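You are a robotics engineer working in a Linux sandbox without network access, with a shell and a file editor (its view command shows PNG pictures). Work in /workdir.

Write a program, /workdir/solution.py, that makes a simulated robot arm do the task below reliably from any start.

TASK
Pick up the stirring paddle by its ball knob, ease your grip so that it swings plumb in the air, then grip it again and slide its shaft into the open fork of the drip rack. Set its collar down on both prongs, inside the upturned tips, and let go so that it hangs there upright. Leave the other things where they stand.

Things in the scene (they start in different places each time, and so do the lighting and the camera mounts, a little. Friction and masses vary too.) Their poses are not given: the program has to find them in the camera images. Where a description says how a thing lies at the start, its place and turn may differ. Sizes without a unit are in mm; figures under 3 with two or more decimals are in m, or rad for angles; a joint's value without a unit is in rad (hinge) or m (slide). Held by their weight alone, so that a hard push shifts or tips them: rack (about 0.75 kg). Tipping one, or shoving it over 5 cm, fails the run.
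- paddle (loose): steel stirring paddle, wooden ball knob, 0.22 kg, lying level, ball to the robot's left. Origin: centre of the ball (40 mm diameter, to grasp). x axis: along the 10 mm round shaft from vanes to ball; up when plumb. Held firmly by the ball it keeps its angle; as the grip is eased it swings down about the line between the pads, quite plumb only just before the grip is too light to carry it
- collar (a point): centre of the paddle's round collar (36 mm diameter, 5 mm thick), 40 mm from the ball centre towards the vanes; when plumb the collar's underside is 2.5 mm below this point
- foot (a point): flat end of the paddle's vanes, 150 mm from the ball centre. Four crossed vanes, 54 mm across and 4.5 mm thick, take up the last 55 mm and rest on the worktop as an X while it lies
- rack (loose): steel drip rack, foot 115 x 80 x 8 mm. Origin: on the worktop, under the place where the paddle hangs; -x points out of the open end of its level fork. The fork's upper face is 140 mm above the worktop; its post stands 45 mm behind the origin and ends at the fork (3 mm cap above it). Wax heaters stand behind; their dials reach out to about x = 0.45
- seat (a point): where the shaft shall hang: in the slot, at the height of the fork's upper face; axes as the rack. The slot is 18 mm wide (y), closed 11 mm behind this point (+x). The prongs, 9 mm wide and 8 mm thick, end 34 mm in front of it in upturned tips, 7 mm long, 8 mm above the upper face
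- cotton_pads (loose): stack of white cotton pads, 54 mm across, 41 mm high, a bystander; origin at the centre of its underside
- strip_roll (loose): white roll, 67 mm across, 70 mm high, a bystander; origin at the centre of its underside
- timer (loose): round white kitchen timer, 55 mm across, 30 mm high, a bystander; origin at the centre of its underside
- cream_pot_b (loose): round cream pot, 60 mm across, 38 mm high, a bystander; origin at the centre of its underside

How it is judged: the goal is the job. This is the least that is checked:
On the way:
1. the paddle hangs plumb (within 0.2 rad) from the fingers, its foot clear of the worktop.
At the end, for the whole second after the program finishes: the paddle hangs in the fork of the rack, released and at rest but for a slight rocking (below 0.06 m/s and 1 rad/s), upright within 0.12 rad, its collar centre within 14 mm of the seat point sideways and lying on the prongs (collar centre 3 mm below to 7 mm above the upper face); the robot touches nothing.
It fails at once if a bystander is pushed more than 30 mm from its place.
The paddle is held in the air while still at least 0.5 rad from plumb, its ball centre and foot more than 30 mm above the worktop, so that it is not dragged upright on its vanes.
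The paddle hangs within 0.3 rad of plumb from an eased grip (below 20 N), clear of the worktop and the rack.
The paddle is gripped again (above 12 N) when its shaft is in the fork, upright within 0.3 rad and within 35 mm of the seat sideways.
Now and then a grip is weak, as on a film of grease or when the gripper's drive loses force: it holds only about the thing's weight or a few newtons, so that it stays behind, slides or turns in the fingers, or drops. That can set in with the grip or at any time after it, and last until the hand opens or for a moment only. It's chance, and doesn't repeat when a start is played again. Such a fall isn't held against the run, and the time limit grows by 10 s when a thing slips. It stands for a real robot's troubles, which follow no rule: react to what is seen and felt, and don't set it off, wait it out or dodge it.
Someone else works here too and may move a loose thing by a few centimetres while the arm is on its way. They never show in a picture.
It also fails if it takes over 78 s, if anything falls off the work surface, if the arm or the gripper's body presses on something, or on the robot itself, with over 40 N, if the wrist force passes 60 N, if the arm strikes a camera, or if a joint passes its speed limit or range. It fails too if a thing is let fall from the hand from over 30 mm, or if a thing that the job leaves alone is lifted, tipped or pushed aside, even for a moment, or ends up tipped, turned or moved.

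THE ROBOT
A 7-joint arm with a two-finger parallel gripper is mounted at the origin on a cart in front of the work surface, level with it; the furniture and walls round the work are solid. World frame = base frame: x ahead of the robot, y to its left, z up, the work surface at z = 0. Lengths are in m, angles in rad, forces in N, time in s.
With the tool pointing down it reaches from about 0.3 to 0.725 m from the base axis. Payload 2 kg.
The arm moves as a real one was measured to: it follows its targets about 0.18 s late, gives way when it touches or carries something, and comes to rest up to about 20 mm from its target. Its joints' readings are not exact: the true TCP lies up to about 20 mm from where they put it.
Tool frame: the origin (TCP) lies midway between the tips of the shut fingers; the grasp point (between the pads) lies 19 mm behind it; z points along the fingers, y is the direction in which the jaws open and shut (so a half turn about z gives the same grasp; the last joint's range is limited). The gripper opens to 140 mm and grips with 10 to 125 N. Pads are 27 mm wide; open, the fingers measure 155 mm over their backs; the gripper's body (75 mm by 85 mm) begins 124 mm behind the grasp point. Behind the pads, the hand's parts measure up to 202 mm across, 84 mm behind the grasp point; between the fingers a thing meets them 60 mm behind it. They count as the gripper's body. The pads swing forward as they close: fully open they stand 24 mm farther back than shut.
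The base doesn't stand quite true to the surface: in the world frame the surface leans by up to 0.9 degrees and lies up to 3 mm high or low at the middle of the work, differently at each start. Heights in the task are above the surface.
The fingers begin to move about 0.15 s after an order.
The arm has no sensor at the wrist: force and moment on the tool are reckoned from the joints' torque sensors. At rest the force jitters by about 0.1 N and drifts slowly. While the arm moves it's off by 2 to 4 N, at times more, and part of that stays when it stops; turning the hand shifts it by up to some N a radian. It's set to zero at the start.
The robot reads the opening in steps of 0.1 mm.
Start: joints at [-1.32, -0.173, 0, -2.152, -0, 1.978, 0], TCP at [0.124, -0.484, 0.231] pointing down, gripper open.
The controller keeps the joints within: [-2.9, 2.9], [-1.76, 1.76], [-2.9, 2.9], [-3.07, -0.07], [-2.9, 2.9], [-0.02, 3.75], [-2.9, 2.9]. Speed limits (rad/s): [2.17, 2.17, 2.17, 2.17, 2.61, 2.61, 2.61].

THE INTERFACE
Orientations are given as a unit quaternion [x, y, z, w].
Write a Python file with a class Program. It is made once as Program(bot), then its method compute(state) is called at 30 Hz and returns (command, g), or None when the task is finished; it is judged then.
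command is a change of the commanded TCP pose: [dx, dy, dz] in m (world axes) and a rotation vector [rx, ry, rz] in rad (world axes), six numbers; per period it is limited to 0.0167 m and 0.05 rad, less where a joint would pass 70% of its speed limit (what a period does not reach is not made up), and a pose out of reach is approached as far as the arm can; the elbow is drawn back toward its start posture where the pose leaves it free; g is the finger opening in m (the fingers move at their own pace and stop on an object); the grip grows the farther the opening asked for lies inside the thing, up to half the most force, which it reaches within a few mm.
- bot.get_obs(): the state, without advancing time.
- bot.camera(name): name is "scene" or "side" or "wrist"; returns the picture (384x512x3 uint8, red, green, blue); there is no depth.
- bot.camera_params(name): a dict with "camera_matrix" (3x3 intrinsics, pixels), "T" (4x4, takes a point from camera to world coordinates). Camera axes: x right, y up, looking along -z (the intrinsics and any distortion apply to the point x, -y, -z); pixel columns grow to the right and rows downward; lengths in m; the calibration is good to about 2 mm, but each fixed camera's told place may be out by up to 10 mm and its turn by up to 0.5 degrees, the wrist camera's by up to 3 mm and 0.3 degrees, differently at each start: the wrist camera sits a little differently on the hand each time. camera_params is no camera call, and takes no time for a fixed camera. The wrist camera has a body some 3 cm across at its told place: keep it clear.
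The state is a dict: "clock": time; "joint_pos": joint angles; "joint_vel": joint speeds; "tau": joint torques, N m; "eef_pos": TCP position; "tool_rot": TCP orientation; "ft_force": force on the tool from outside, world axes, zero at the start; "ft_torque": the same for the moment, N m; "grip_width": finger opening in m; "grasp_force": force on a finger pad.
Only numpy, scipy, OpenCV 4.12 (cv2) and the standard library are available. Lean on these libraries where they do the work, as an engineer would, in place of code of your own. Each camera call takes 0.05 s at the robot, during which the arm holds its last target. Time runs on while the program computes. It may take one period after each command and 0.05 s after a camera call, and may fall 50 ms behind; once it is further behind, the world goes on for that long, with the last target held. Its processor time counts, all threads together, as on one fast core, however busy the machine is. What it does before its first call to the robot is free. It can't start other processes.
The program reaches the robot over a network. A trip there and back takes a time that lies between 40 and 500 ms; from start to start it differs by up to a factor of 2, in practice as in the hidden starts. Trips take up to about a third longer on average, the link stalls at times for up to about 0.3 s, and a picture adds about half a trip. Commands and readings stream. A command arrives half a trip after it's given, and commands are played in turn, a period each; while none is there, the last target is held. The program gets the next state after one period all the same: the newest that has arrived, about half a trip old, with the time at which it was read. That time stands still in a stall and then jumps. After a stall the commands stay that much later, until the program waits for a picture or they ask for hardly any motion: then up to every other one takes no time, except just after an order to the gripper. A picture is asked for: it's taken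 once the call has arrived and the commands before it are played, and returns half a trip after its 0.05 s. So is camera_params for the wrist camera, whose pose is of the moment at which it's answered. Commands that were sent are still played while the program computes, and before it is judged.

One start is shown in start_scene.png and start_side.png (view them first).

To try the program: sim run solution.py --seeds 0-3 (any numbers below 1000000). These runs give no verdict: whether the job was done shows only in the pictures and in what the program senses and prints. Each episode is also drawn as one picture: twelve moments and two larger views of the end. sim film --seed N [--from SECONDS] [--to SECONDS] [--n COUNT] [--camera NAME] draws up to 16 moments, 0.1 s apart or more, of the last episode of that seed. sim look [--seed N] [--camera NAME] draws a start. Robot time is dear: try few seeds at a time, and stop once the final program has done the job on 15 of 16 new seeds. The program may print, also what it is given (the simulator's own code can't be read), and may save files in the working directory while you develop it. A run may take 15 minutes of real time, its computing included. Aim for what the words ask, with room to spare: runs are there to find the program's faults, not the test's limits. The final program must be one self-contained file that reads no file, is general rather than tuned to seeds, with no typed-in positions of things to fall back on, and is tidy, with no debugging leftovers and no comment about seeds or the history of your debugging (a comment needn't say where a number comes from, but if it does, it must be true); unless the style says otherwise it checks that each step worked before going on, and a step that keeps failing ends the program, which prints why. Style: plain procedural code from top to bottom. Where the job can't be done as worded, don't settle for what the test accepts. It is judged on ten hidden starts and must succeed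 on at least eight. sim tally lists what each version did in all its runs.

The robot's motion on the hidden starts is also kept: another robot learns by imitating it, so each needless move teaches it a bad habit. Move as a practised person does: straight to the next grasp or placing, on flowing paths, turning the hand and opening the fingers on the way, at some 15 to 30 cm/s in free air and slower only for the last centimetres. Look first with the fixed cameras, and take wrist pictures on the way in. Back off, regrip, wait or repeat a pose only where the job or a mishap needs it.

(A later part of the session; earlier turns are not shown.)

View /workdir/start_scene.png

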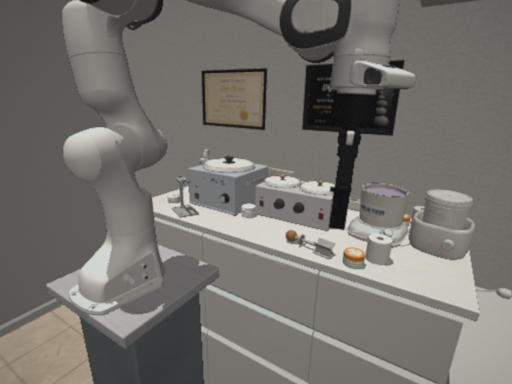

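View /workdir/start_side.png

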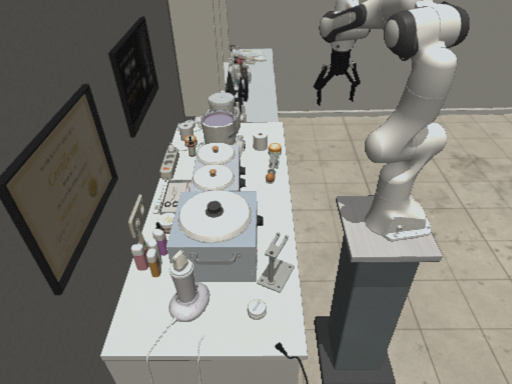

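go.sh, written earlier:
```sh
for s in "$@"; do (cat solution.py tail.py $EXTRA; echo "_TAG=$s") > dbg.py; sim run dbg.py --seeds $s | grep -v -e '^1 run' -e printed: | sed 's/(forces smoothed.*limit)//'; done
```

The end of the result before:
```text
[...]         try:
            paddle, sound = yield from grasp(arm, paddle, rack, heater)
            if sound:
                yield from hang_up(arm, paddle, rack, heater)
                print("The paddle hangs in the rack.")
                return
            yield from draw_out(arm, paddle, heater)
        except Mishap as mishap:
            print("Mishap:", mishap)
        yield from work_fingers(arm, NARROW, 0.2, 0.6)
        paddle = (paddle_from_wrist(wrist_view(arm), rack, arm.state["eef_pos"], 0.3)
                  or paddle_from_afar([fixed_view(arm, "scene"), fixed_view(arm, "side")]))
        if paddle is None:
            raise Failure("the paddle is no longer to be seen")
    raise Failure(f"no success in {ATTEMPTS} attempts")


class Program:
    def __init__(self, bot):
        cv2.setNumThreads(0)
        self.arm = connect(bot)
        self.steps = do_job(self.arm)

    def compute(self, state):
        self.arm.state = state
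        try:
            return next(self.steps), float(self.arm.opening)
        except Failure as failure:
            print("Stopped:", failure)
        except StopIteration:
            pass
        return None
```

```bash
cd /workdir && cat tail.py go.sh && cat solution.py
```

```text

import pickle as _pk
np.set_printoptions(precision=4,suppress=True,linewidth=200)
_L=[];_P=[];_E=[];_A=[None]
def _say(*a): _E.append('%.2f '%_A[0].state['clock']+' '.join(str(x) for x in a))
def _wrap(n,f):
    o=globals()[n]
    def w(*a,**k):
        r=o(*a,**k);f(r,*a);return r
    globals()[n]=w
_Q=[]
_wrap('climb',lambda r,*a:_Q.append(r[1]))
_wrap('find_heater',lambda r,*a:_say('  heater',r and r.place,round(_Q[-1],3)))
_wrap('plan_grasp',lambda r,p,h,a:_say('  plan',*r,p.ball-h.place))
def _pic(r,arm,n='wrist'): r.name=n;r.t=arm.state['clock'];r.fits=[];_P.append(r)
_wrap('fixed_view',_pic);_wrap('wrist_view',_pic)
_wrap('balls_from_afar',lambda r,*a:_say('afar',r))
_wrap('ball_from_wrist',lambda r,v,*a:_say('#%d ball'%(len(_P)-1),r,None if r is None else (r-v.hand[0])@v.hand[1]))
_wrap('paddle_heading',lambda r,v,b,s:(_say('  heading',np.array(r)),v[0].fits.append(('P',lying(r[0],s),b[0]))))
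_wrap('paddle_in_hand',lambda r,v,b,*a:(_say('  inhand',r[0][:,2],'q %.3f F %.2f'%(r[1],_A[0].state['grasp_force'])),v.fits.append(('P',r[0],b))))
for _n in('rack_from_afar','rack_from_wrist'):
    _wrap(_n,lambda r,v,*a,n=_n:(_say('  '+n,r and (r.seat,'%.3f q %.3f'%(r.yaw,_Q[-1]))),r and v.fits.append(('R',turn(Z*r.yaw),r.seat))))
for _n in('grasp','lift','swing_plumb','approach_fork','slide_in','set_down','let_go'): _wrap(_n,lambda r,*a,n=_n:_say('>>',n))
_print=print
def print(*a): _say('!!',*a);_print('%.1f'%_A[0].state['clock'],*a)
_Base=Program
class Program(_Base):
    def compute(s,st):
        _A[0]=s.arm;r=None
        try:
            r=_Base.compute(s,st);_L.append((st,s.arm.wanted,s.arm.sent,s.arm.opening,s.arm.bias,s.arm.lead))
            if r is not None and 'FAULT' in globals(): r=FAULT(s,st,r)
            return r
        finally:
            if r is None or (np.linalg.norm(st['ft_force'])>40 or st['clock']>75) and not hasattr(s,'dumped'):
                s.dumped=1
                _pk.dump((_L,_P),open('/workdir/d/r%s.pkl'%_TAG,'wb'));open('/workdir/d/r%s.txt'%_TAG,'w').write('\n'.join(_E)+'\n')
for s in "$@"; do (cat solution.py tail.py $EXTRA; echo "_TAG=$s") > dbg.py; sim run dbg.py --seeds $s | grep -v -e '^1 run' -e printed: | sed 's/(forces smoothed.*limit)//'; done
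"""Pick up the stirring paddle, let it swing plumb in an eased grip and hang it in the drip rack."""
from types import SimpleNamespace

import cv2
import numpy as np
from scipy.interpolate import BPoly
from scipy.optimize import least_squares, minimize
from scipy.spatial.transform import Rotation

X, Y, Z = np.eye(3)
DT = 1 / 30

BALL_RADIUS = 0.020
PADDLE_LENGTH = 0.150       # ball centre to foot
COLLAR_UNDERSIDE = 0.0425   # below the ball centre
FORK_HEIGHT = 0.140
PAD_HALF_WIDTH = 0.0135
DIALS_X = 0.45              # no heater reaches farther out
WORK_AREA = np.array([[0.28, -0.60], [0.58, 0.52]])   # where things are searched for


def unit(v):
    return v / np.linalg.norm(v, axis=-1, keepdims=True)


def turn(rotvec):
    return Rotation.from_rotvec(rotvec).as_matrix()


def rotvec(matrix):
    return Rotation.from_matrix(matrix).as_rotvec()


# ---------------------------------------------------------------- edge models

def prism(outline, low, high, rounded=False):
    """Edge samples of an anticlockwise outline (mm) drawn out along z.

    A row holds a point, the edge's direction, the normals of the two faces that meet there,
    and a flag for edges that show only on the silhouette.
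    """
    corners = np.c_[outline, np.zeros(len(outline))]
    sides = np.roll(corners, -1, axis=0) - corners
    normals = unit(np.cross(sides, Z))
    rows = []
    for i, (corner, side) in enumerate(zip(corners, sides)):
        for start, span, other, smooth in ((corner + low * Z, side, -Z, False),
                                           (corner + high * Z, side, Z, False),
                                           (corner + low * Z, (high - low) * Z, normals[i - 1], rounded)):
            count = max(1, round(np.linalg.norm(span) / 3))
            for k in range(count):
                point = start + span * (k + 0.5) / count
                rows.append([*point / 1000, *unit(span), *normals[i], *other, smooth])
    return np.array(rows)


def circle(radius, x=0, y=0, count=16):
    angles = np.linspace(0, 2 * np.pi, count, endpoint=False)
    return np.c_[x + radius * np.cos(angles), y + radius * np.sin(angles)]


def vane_cross():
    vane = np.array([[2.25, -2.25, 0], [27, -2.25, 0], [27, 2.25, 0]])
    return np.vstack([vane @ turn(Z * np.pi * (k / 2 + 0.25)).T for k in range(4)])[:, :2]


# The paddle model has its origin in the ball and its z axis along the shaft, towards the ball.
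PADDLE = np.vstack([prism(circle(5), -95, -26, True),
                    prism(circle(18, count=24), -42.5, -37.5, True),
                    prism(vane_cross(), -150, -95)])

# The rack model has its origin at the seat.
RACK = np.vstack([prism([(55, -18), (55, 18), (-27, 18), (-27, 9), (11, 9), (11, -9), (-27, -9), (-27, -18)], -8, 0),
                  prism([(-27, 9), (-27, 18), (-34, 18), (-34, 9)], -8, 8),
                  prism([(-27, -18), (-27, -9), (-34, -9), (-34, -18)], -8, 8),
                  prism(circle(6, 45), 0, 3, True),
                  prism([(65, -40), (65, 40), (-50, 40), (-50, -40)], -140, -132)])
RACK_WITH_POST = np.vstack([RACK, prism(circle(6, 45), -128, -20, True)])

# The front of the twin heater behind the paddle: x along its face, y up, z out of the face.
DIAL_SPACING, DIAL_LENGTH = 0.079, 0.027
HEATER = np.vstack([prism([(-146, 2), (146, 2), (146, 124), (-146, 124)], -60, 0)]
                   + [prism(circle(radius, side * 500 * DIAL_SPACING, 73), low, high, True)
                      for side in (-1, 1) for radius, low, high in ((21, 0, 4), (17, 6, 1000 * DIAL_LENGTH))])
HEATER_KEEP_OUT = np.vstack([prism([(-146, 2), (146, 2), (146, 126), (-146, 126)], -1, 0)[::2]]
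                            + [prism(circle(20, side * 500 * DIAL_SPACING, 73, 24), 0, 1000 * DIAL_LENGTH)
                               for side in (-1, 1)])[:, :3]


# ---------------------------------------------------------------- vision

def make_view(image, intrinsics, pose, black_share):
    """A picture with its camera geometry and masks of the wooden and the black things in it.

    Glare is gauged on the darkest pixels (black_share percent, the gripper) and the light's
    colour on the brightest.
    """
    colour = image.astype(np.float32)
    veil = cv2.blur(cv2.blur(colour, (61, 61)), (61, 61))
    glare = np.percentile((colour[::2, ::2, 1] - 12) / (veil[::2, ::2, 1] + 1), black_share)
    colour -= np.float32(np.clip(glare, 0, 0.35)) * veil
    white = np.percentile(colour[::4, ::4].reshape(-1, 3), 90, axis=0)
    red, green, blue = cv2.split(colour * np.float32(white.mean() / white))
    wood = (red > 1.2 * green + 4) & (red > 1.4 * blue + 6) & (green > blue + 0.12 * (red - blue))
    return SimpleNamespace(image=image, origin=pose[:3, 3], focal=intrinsics[0, 0],
                           matrix=intrinsics @ np.diag([1, -1, -1]) @ pose[:3, :3].T,
                           wood=cv2.morphologyEx(np.uint8(255 * wood), cv2.MORPH_OPEN, np.ones((3, 3))),
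                           black=np.uint8(255 * (np.maximum(red, blue) < 28)))


def project(view, points):
    pixels = (points - view.origin) @ view.matrix.T
    return pixels[..., :2] / pixels[..., 2:]


def rays(view, pixels):
    return unit(np.insert(np.asarray(pixels, float), 2, 1, axis=-1) @ np.linalg.inv(view.matrix).T)


def sample(image, pixels):
    return cv2.remap(image, pixels.astype(np.float32), None, cv2.INTER_LINEAR)


def edge_field(view, blur):
    """Edge directions as doubled angles, so that contrast may have either sign, and a channel
    that is zero where the ball or the fingers cover the view."""
    shade = np.log(cv2.GaussianBlur(view.image.astype(np.float32), (0, 0), 0.6) + 20)
    gx, gy = cv2.Scharr(shade, -1, 1, 0, scale=1 / 32), cv2.Scharr(shade, -1, 0, 1, scale=1 / 32)
    xx, yy, xy = (cv2.transform(product, np.full((1, 3), 1 / 3)) for product in (gx * gx, gy * gy, gx * gy))
    strength = np.sqrt(xx + yy) + 1e-6
    clear = (cv2.dilate(view.wood | view.black, np.ones((5, 5))) == 0).astype(np.float32)
    weight = clear / (strength * (strength + 0.03))
    return cv2.GaussianBlur(cv2.merge([(xx - yy) * weight, 2 * xy * weight, clear]), (0, 0), blur)


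def edge_score(view, field, model, rot, places, stride=1):
    """How well the model's visible edges match the picture, for one turn and each of the places."""
    places = np.atleast_2d(places)
    centre = places.mean(axis=0)
    sight = (view.origin - centre) @ rot - model[:, :3]
    first, second = (sight * model[:, 6:9]).sum(1) > 0, (sight * model[:, 9:12]).sum(1) > 0
    edges = model[np.where(model[:, 12] > 0, first ^ second, first | second)][::stride]
    points = edges[:, :3] @ rot.T
    along = project(view, centre + points + edges[:, 3:6] @ rot.T * 1e-3) - project(view, centre + points)
    angle, length = 2 * np.arctan2(along[:, 1], along[:, 0]), np.linalg.norm(along, axis=1)
    wanted = -np.c_[np.cos(angle), np.sin(angle), np.full(len(angle), 0.06)] * (length / length.sum())[:, None]
    pixels = np.float32((places - view.origin) @ view.matrix.T)[:, None] + np.float32(points @ view.matrix.T)
    seen = cv2.remap(field, pixels[..., 0] / pixels[..., 2], pixels[..., 1] / pixels[..., 2], cv2.INTER_LINEAR)
    return np.einsum("pec,ec->p", seen, np.float32(wanted))


def climb(score, start, steps):
    """The nearest maximum of a score, and its value."""
    simplex = np.vstack([np.zeros(len(start)), np.eye(len(start))])
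    best = minimize(lambda u: -score(start + u * steps), simplex[0], method="Nelder-Mead",
                    options=dict(initial_simplex=simplex, xatol=0.08, fatol=1e-3, maxfev=150))
    return start + best.x * steps, -best.fun


def wooden_blobs(view):
    """Centres and radii in pixels of the roundish wood-coloured patches."""
    blobs = []
    for contour in cv2.findContours(view.wood, cv2.RETR_EXTERNAL, cv2.CHAIN_APPROX_NONE)[0]:
        centre, radius = cv2.minEnclosingCircle(contour)
        x, y, w, h = cv2.boundingRect(contour)
        if cv2.countNonZero(view.wood[y:y + h, x:x + w]) > 0.45 * np.pi * (radius + 0.5) ** 2:
            blobs.append((np.array(centre), radius + 0.5))
    return blobs


def balls_from_afar(views):
    """The places where the two fixed cameras show something like the ball."""
    sightings = []
    for view in views:
        sightings.append([(view.origin, rays(view, centre), view.focal * BALL_RADIUS / radius)
                          for centre, radius in wooden_blobs(view)])
    found = []
    for origin_a, ray_a, range_a in sightings[0]:
        for origin_b, ray_b, range_b in sightings[1]:
            ranges = np.linalg.lstsq(np.c_[ray_a, -ray_b], origin_b - origin_a, rcond=None)[0]
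            a, b = origin_a + ranges[0] * ray_a, origin_b + ranges[1] * ray_b
            gap, misfit = np.linalg.norm(a - b), np.abs(ranges / [range_a, range_b] - 1).max()
            if gap < 0.035 and misfit < 0.3:
                found.append((10 * gap + misfit, (a + b) / 2))
    # Hidden from one camera, it can still be told by its size where it lies on the worktop.
    for origin, ray, apparent in sightings[0] + sightings[1]:
        distance = (BALL_RADIUS - origin[2]) / ray[2]
        if abs(distance / apparent - 1) < 0.18:
            found.append((1 + abs(distance / apparent - 1), origin + distance * ray))
    balls = []
    for _, ball in sorted(found, key=lambda item: item[0]):
        inside = np.all((ball[:2] > WORK_AREA[0]) & (ball[:2] < WORK_AREA[1])) and -0.01 < ball[2] < 0.23
        if inside and all(np.linalg.norm(ball - other) > 0.06 for other in balls):
            balls.append(ball)
    return balls


def ball_from_wrist(view, expected, within):
    """The ball's centre from its outline in a wrist picture, or None if it is not near the expected place."""
    spokes = circle(1, count=120)
    offsets = np.arange(-4, 4.01, 0.25)
    image = cv2.GaussianBlur(view.image.astype(np.float32), (0, 0), 0.6)
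    for centre, radius in wooden_blobs(view):
        ray = rays(view, centre)
        rough = ray * view.focal * BALL_RADIUS / radius
        if np.linalg.norm(view.origin + rough - expected) > within + 0.03:
            continue
        profiles = sample(image, centre + spokes[:, None] * (radius + offsets)[:, None])
        contrast = np.linalg.norm(np.gradient(profiles, axis=1), axis=2) ** 3 + 1e-9
        rim = centre + spokes * (radius + contrast @ offsets / contrast.sum(1))[:, None]
        free = sample(view.black | view.wood, (rim + 3 * spokes)[None])[0] == 0
        if free.sum() < 25:
            continue
        cone = rays(view, rim[free])
        fit = least_squares(lambda p: np.linalg.norm(np.cross(cone, p), axis=1) - BALL_RADIUS, rough,
                            loss="cauchy", f_scale=3e-4)
        if np.median(np.abs(fit.fun)) < 5e-4 and np.linalg.norm(view.origin + fit.x - expected) < within:
            return view.origin + fit.x
    return None


def lying(heading, slope=0.0):
    """The turn of a paddle that rests on two vanes, its ball pointing along the heading."""
    return turn(Z * heading) @ turn(Y * (np.pi / 2 - slope))


def paddle_heading(views, balls, slope):
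    """Which way a lying paddle points, given where each view has its ball."""
    fields = [edge_field(view, 0.9) for view in views]

    def score(heading):
        rot = lying(heading[0], slope)
        return sum(edge_score(view, field, PADDLE, rot, ball)[0] for view, field, ball in zip(views, fields, balls))

    heading, quality = climb(score, max(np.arange(-np.pi, np.pi, 0.04)[:, None], key=score), 0.015)
    return heading[0], quality


def paddle_in_hand(view, ball, rot, pad_line, swings):
    """The turn of the held paddle after it has swung from rot about the line between the pads."""
    def swung(angles):
        result = turn(pad_line * angles[0]) @ rot
        return turn(np.cross(pad_line, result[:, 2]) * angles[1]) @ result

    def score(angles):
        return edge_score(view, field, PADDLE, swung(angles), ball)[0]

    field = edge_field(view, 1.0)
    start = max((np.array([swing, side]) for swing in swings for side in (-0.04, -0.02, 0, 0.02, 0.04)), key=score)
    angles, quality = climb(score, start, 0.012)
    return swung(angles), quality


def search(view, model, corners, heights, yaws, step, posture=np.eye(3)):
    """Place, yaw and quality of a model's best match on a grid between two corners."""
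    axes = [np.arange(corners[0][k], corners[1][k], step) for k in (0, 1)]
    grid = np.reshape(np.meshgrid(*axes, heights), (3, -1)).T
    field = edge_field(view, 0.6 * step * view.focal / np.linalg.norm(grid.mean(axis=0) - view.origin))
    scores = np.array([edge_score(view, field, model, turn(Z * yaw) @ posture, grid, stride=5) for yaw in yaws])
    i, j = np.unravel_index(scores.argmax(), scores.shape)
    best, quality = climb(lambda p: edge_score(view, field, model, turn(Z * p[3]) @ posture, p[:3])[0],
< truncated lines 300-639 >
...)
        gap = (place - arm.wanted[0]) @ rot
        return place, rot, gap[2], np.linalg.norm(gap[:2]), np.linalg.norm(rotvec(rot @ arm.wanted[1].T))

    angles, sound = np.zeros(3), True
    if paddle.close_up or np.linalg.norm((paddle.ball - rack.seat)[:2]) < 0.15:
        angles, sound = plan_grasp(paddle, rack, heater, angles)
    for distance, opening, speed, tolerance in ((HOVER, WIDE, 0.32, 0.02), (0.043, NARROW, 0.15, 0.008)):
        place, rot, height, aside, turned = aim()
        if paddle.close_up and height < distance + 0.01 and aside + 0.02 * turned < 2 * tolerance:
            continue
        arm.opening = opening
        tight = hand_clearance(place[None], rot[None], obstacles(heater, rack))[0] < 0.012
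        if tight and opening == NARROW and height > 0.07 and aside + 0.05 * turned > 0.025:
            # Close to the dials the hand lines up above them before it goes down.
            yield from reach(arm, [place - HOVER * rot[:, 2]], rot, speed, 0.012)
            aside = 0
        stop = place - distance * rot[:, 2]
        rise = [arm.wanted[0] + Z * (distance - height)] if height < 0.04 else []
        yield from reach(arm, [*rise, stop - 0.15 * aside * rot[:, 2], stop], rot, speed, tolerance)
        view = wrist_view(arm)
        seen = paddle_from_wrist(view, rack, paddle.ball, 0.09, None if sound else paddle.rot)
        if seen is None:
            raise Mishap("the paddle is not where it was seen")
        drift, paddle = seen.ball - paddle.ball, seen
        moved = np.linalg.norm(drift) > 0.012       # less is the error of the arm's readings
        if opening == WIDE:
            update_heater(view, heater, paddle.ball)
        elif not moved:
            heater.place = heater.place + drift
        if opening == WIDE or moved:
            angles, sound = plan_grasp(paddle, rack, heater, angles)

    place, rot, height, aside, turned = aim()
    above = place - height * rot[:, 2]
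    arm.opening = NARROW
    if aside + 0.05 * turned > 0.012:
        yield from reach(arm, [above], rot, 0.1, 0.008)
    yield from reach(arm, [(above + place) / 2, place], rot, 0.07, 0.0025)
    # A hard grip would squeeze the ball out from between the very tips of the fingers.
    opening, force = (FIRM, 30) if sound else (EASED - 0.001, 5)
    yield from work_fingers(arm, opening, 0.45, 1.0, lambda: holding(arm) and arm.state["grasp_force"] > force)
    if not holding(arm) or arm.state["grasp_force"] <= force:
        raise Mishap("the fingers have no grip on the ball")
    return paddle, sound


def draw_out(arm, paddle, heater):
    """Draw the ball away from the heater and let go of it where the hand has room for a proper grasp."""
    start, rot = arm.wanted
    end = start + X * min(heater.place[0] - 0.105 - paddle.ball[0], -0.015)
    yield from move(arm, [start + 0.006 * Z, end + 0.006 * Z, end + 0.002 * Z], rot, 0.08)
    yield from settle(arm, 0.005, 0.6)


def look_at_held(arm, held):
    """Update where the ball is, in the world and in the hand. Returns the picture."""
    view = wrist_view(arm)
    place, rot = view.hand
    ball = ball_from_wrist(view, place + rot @ held.offset, 0.025) if holding(arm) else None
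    if ball is None:
        raise Mishap("the paddle is not in the fingers")
    held.ball, held.offset, held.rot = ball, (ball - place) @ rot, rot @ held.turn
    return view


def look_at_swing(arm, held, most=np.pi):
    """Update how the paddle is turned too. Returns the angle it still has to swing to hang plumb."""
    view = look_at_held(arm, held)
    pad_line = view.hand[1][:, 1]
    left = np.arctan2(np.cross(held.rot[:, 2], Z) @ pad_line, held.rot[2, 2])
    swings = np.arange(np.clip(left, -most, 0) - 0.09, np.clip(left, 0, most) + 0.1, 0.03)
    seen, quality = paddle_in_hand(view, held.ball, held.rot, pad_line, swings)
    if quality > 0.015:     # otherwise the ball hides the vanes
        held.rot, held.turn = seen, view.hand[1].T @ seen
    return abs(np.arctan2(np.cross(held.rot[:, 2], Z) @ pad_line, held.rot[2, 2]))


def upright_hand(paddle_turn, camera_side):
    """The hand's turn that holds the paddle plumb, its vanes at their narrowest beside the heaters."""
    return min((turn(Z * k * np.pi / 2) @ paddle_turn.T for k in range(4)), key=lambda rot: rot[:, 0] @ camera_side)


def lift(arm, paddle, held, heater):
    """Raise the paddle a little and see that it has come along at its angle. If not, put it back.

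    Whatever lies under the dials is first brought out from there.
    """
    start, rot = arm.wanted
    shaft = (np.linspace(paddle.ball, paddle.ball - PADDLE_LENGTH * paddle.rot[:, 2]) - heater.place) @ heater.rot
    overlap = DIAL_LENGTH + 0.036 - shaft[np.abs(shaft[:, 0]) < DIAL_SPACING / 2 + 0.045, 2]
    aside = -X * overlap.max(initial=0)
    yield from move(arm, [start + 0.006 * Z] + [start + 0.008 * Z + aside] * 3 + [start + 0.06 * Z + aside], rot,
                    0.12 if aside.any() else 0.2, lambda: not holding(arm))
    yield from settle(arm, 0.025)
    look_at_swing(arm, held, most=0.45)
    if held.rot[2, 2] - paddle.rot[2, 2] > 0.2 or not gripping(arm):
        yield from move(arm, [paddle.ball + aside + 0.002 * Z - rot @ held.offset], rot, 0.12)
        yield from settle(arm, 0.004, 0.7)
        raise Mishap("the grip was too weak to keep the paddle level")


def swing_plumb(arm, held):
    """Ease the grip step by step until the paddle hangs plumb or its ball begins to slide, then grip again.

    A picture returns only after the orders before it are played, so the force read after it is fresh.
    """
    height = held.offset[2]
    arm.opening = arm.state["grip_width"] + 0.001
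    yield from work_fingers(arm, EASED, 1.0, 0.2)
    for eased in EASED_FORCES:
        left = look_at_swing(arm, held)
        force = arm.state["grasp_force"]
        if (left < 0.065 and force < 15) or held.offset[2] - height > 0.004:
            break
        yield from work_fingers(arm, arm.opening + max(force - eased, 0) / PAD_STIFFNESS, 0.1, 0.25)
    yield from work_fingers(arm, SNUG, 0.4, 0.2)
    look_at_swing(arm, held)


def stand_down(arm, held, worktop):
    """Lower the hanging paddle onto its foot so that it can be gripped afresh."""
    if holding(arm):
        place, rot = arm.wanted
        height = worktop + PADDLE_LENGTH - 0.002 - (rot @ held.offset)[2]
        yield from move(arm, [np.r_[place[:2], height]], rot, 0.08)
        yield from settle(arm, 0.003, 0.7)


def at_fork(held, rack, before, above):
    """The hand's place that holds the plumb paddle's collar this far in front of the seat and above it."""
    ball = rack.seat - before * turn(Z * rack.yaw) @ X + (COLLAR_UNDERSIDE + above) * Z
    return ball - upright_hand(held.turn, rack.camera_side) @ held.offset


def carry_to_rack(arm, paddle, held, rack, heater):
    """Lift the paddle, let it swing plumb and bring it in front of the fork."""
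    standing = tilt(paddle.rot) < 0.1
    worktop = paddle.ball[2] - (PADDLE_LENGTH if standing else BALL_RADIUS + PADDLE_LENGTH * paddle.rot[2, 2])
    if not standing:
        yield from lift(arm, paddle, held, heater)
    rot = upright_hand(Rotation.align_vectors([-Z], [held.turn[:, 2]])[0].as_matrix() @ held.turn, Y)
    spot = np.array([LANE_X, min(paddle.ball[1] + 0.03, rack.seat[1] - (0.1 if standing else 0.24)),
                     worktop + PADDLE_LENGTH + FOOT_CLEARANCE]) - rot @ held.offset
    yield from move(arm, [np.r_[(2 * arm.wanted[0][:2] + spot[:2]) / 3, spot[2]], spot], rot, 0.25,
                    lambda: not holding(arm))
    yield from settle(arm, 0.006)
    if not gripping(arm):
        yield from stand_down(arm, held, worktop)
        raise Mishap("the grip gave way while lifting")
    height = held.offset[2]
    yield from swing_plumb(arm, held)
    if tilt(held.rot) > 0.17 or held.offset[2] > max(height + 0.004, -0.005) or not gripping(arm):
        yield from stand_down(arm, held, worktop)
        raise Mishap("the paddle is not plumb in a firm grip after its swing")

    place = at_fork(held, rack, 0.095, ENTRY_LIFT)
    place[0] = min(place[0], LANE_X + 0.015)
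    if not (yield from move(arm, [np.array([LANE_X, max(place[1] - 0.05, spot[1]), spot[2]]), place],
                            upright_hand(held.turn, rack.camera_side), 0.28, lambda: not gripping(arm))):
        yield from stand_down(arm, held, worktop)
        raise Mishap("the grip gave way while carrying")
    yield from settle(arm, 0.015)


def collar_offset(arm, held, rack):
    """From the seat to the collar's underside, in the rack's axes."""
    return (arm.state["eef_pos"] - at_fork(held, rack, 0, 0)) @ turn(Z * rack.yaw)


def approach_fork(arm, held, rack):
    """Bring the shaft to the mouth of the fork.

    Ball and fork are measured in the same picture, so the errors of arm and camera mount cancel.
    """
    for _ in range(5):
        close_up = rack_from_wrist(look_at_held(arm, held), rack)
        seen = close_up or rack_from_afar(fixed_view(arm, "side"))
        if seen is None:
            raise Failure("the rack is no longer to be seen")
        rack.seat, rack.yaw = seen.seat, seen.yaw
        ahead, aside, above = collar_offset(arm, held, rack)
        if close_up and ahead > -0.072 and abs(aside) < 0.007 and abs(above - ENTRY_LIFT) < 0.007:
            return
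        mouth = 0.055 if close_up else 0.085
        yield from move(arm, [at_fork(held, rack, mouth + np.clip((-ahead - mouth) / 3, 0, 0.02), ENTRY_LIFT),
                              at_fork(held, rack, mouth, ENTRY_LIFT)], upright_hand(held.turn, rack.camera_side), 0.09)
        yield from settle(arm, 0.005, 1.0)
    raise Failure("the shaft could not be brought to the mouth of the fork")


def slide_in(arm, held, rack):
    """Slide along the slot, the collar passing over the tips, only as fast as the shaft stays centred."""
    axis = turn(Z * rack.yaw) @ X
    end = at_fork(held, rack, SEAT_MARGIN, ENTRY_LIFT)
    place, rot = arm.wanted
    left, speed = (end - place) @ axis, 0.0
    stray = place - (end - left * axis)
    for _ in range(round(10 / DT)):
        if left <= 0 or not holding(arm):
            return
        ahead, aside, _ = collar_offset(arm, held, rack)
        allowed = 0.0012 + 0.2 * max(-ahead - 0.04, 0)
        speed += 0.3 * (0.03 * np.clip(2 - abs(aside) / allowed, 0, 1) - speed)
        left -= DT * min(speed, 0.008 + 3 * left)
        stray *= 0.6
        yield steer(arm, (end - left * axis + stray, rot))
    raise Failure("the shaft could not be kept in the middle of the slot")


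def set_down(arm, held, rack):
    """Lower the collar until the prongs are felt to bear it."""
    yield from settle(arm, 0.004)
    look_at_held(arm, held)
    if np.linalg.norm(collar_offset(arm, held, rack)[:2]) > 0.012:
        raise Failure("the shaft did not reach the seat")
    start, rot = arm.wanted
    end = at_fork(held, rack, SEAT_MARGIN, 0)
    loads = [arm.state["ft_force"][2]]
    height = start[2] - end[2]
    while height > -0.022:
        height -= DT * np.clip(2 * height, 0.014, 0.028)
        place = np.r_[0.85 * arm.wanted[0][:2] + 0.15 * end[:2], end[2] + height]
        yield steer(arm, (place, rot), yielding=True)
        if arm.state["eef_pos"][2] - end[2] > 0.007:
            loads.append(arm.state["ft_force"][2])
        elif not gripping(arm):
            raise Mishap("the grip gave way in the fork")
        elif arm.state["ft_force"][2] - np.median(loads[-10:]) > 3.5:
            return
    raise Failure("the collar did not land on the prongs")


def let_go(arm, rack):
    """Open, rise clear of the ball and see that the paddle hangs."""
    place, rot = arm.wanted
    arm.opening = arm.state["grip_width"]
    for period in range(1, round(2 / DT)):
        arm.opening = min(arm.opening + 0.002, NARROW)
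        yield steer(arm, (place + min(0.0005 * period, 0.003) * Z, rot), yielding=True)
        if arm.state["grip_width"] > 2 * BALL_RADIUS + 0.003:
            break
    else:
        raise Failure("the fingers did not open")
    yield from work_fingers(arm, NARROW + 0.004, 0, 0.1)
    yield from move(arm, [place + 0.065 * Z], rot, 0.15)
    yield from settle(arm, 0.012)
    ball = ball_from_wrist(wrist_view(arm), rack.seat + COLLAR_UNDERSIDE * Z, 0.016)
    if ball is None or np.linalg.norm((ball - rack.seat)[:2]) > 0.012:
        raise Mishap("the paddle does not hang at the seat")


def hang_up(arm, paddle, rack, heater):
    """Everything from the closed grasp to the hanging paddle."""
    place, rot = hand_pose(arm.state)
    held = SimpleNamespace(offset=(paddle.ball - place) @ rot, turn=rot.T @ paddle.rot)
    if on_rack(paddle.ball, rack):
        yield from move(arm, [place + 0.012 * Z, at_fork(held, rack, SEAT_MARGIN, ENTRY_LIFT)], rot, 0.04)
    else:
        yield from carry_to_rack(arm, paddle, held, rack, heater)
        yield from approach_fork(arm, held, rack)
        yield from slide_in(arm, held, rack)
    yield from set_down(arm, held, rack)
    yield from let_go(arm, rack)


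def do_job(arm):
    calibrate_wrist(arm)
    views = [fixed_view(arm, "scene"), fixed_view(arm, "side")]
    paddle, rack = paddle_from_afar(views), rack_from_afar(views[1])
    if paddle is None or rack is None:
        raise Failure(f"the {'rack' if paddle else 'paddle'} is not to be seen")
    right_rear = [[DIALS_X, WORK_AREA[0, 1]], [DIALS_X + 0.17, 0]]
    heater = find_heater(views[0], right_rear, [0], 0.006)
    if heater is None:
        raise Failure("the heater behind the paddle is not to be seen")
    # Where the rack leaves no room for a finger beside the heaters, the fingers go along the slot.
    rack.camera_side = -X if rack.seat[0] > DIALS_X - 0.02 else Y
    for _ in range(ATTEMPTS):
        try:
            paddle, sound = yield from grasp(arm, paddle, rack, heater)
            if sound:
                yield from hang_up(arm, paddle, rack, heater)
                print("The paddle hangs in the rack.")
                return
            yield from draw_out(arm, paddle, heater)
        except Mishap as mishap:
            print("Mishap:", mishap)
        yield from work_fingers(arm, NARROW, 0.2, 0.6)
        paddle = (paddle_from_wrist(wrist_view(arm), rack, arm.state["eef_pos"], 0.3)
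                  or paddle_from_afar([fixed_view(arm, "scene"), fixed_view(arm, "side")]))
        if paddle is None:
            raise Failure("the paddle is no longer to be seen")
    raise Failure(f"no success in {ATTEMPTS} attempts")


class Program:
    def __init__(self, bot):
        cv2.setNumThreads(0)
        self.arm = connect(bot)
        self.steps = do_job(self.arm)

    def compute(self, state):
        self.arm.state = state
        try:
            return next(self.steps), float(self.arm.opening)
        except Failure as failure:
            print("Stopped:", failure)
        except StopIteration:
            pass
        return None
```

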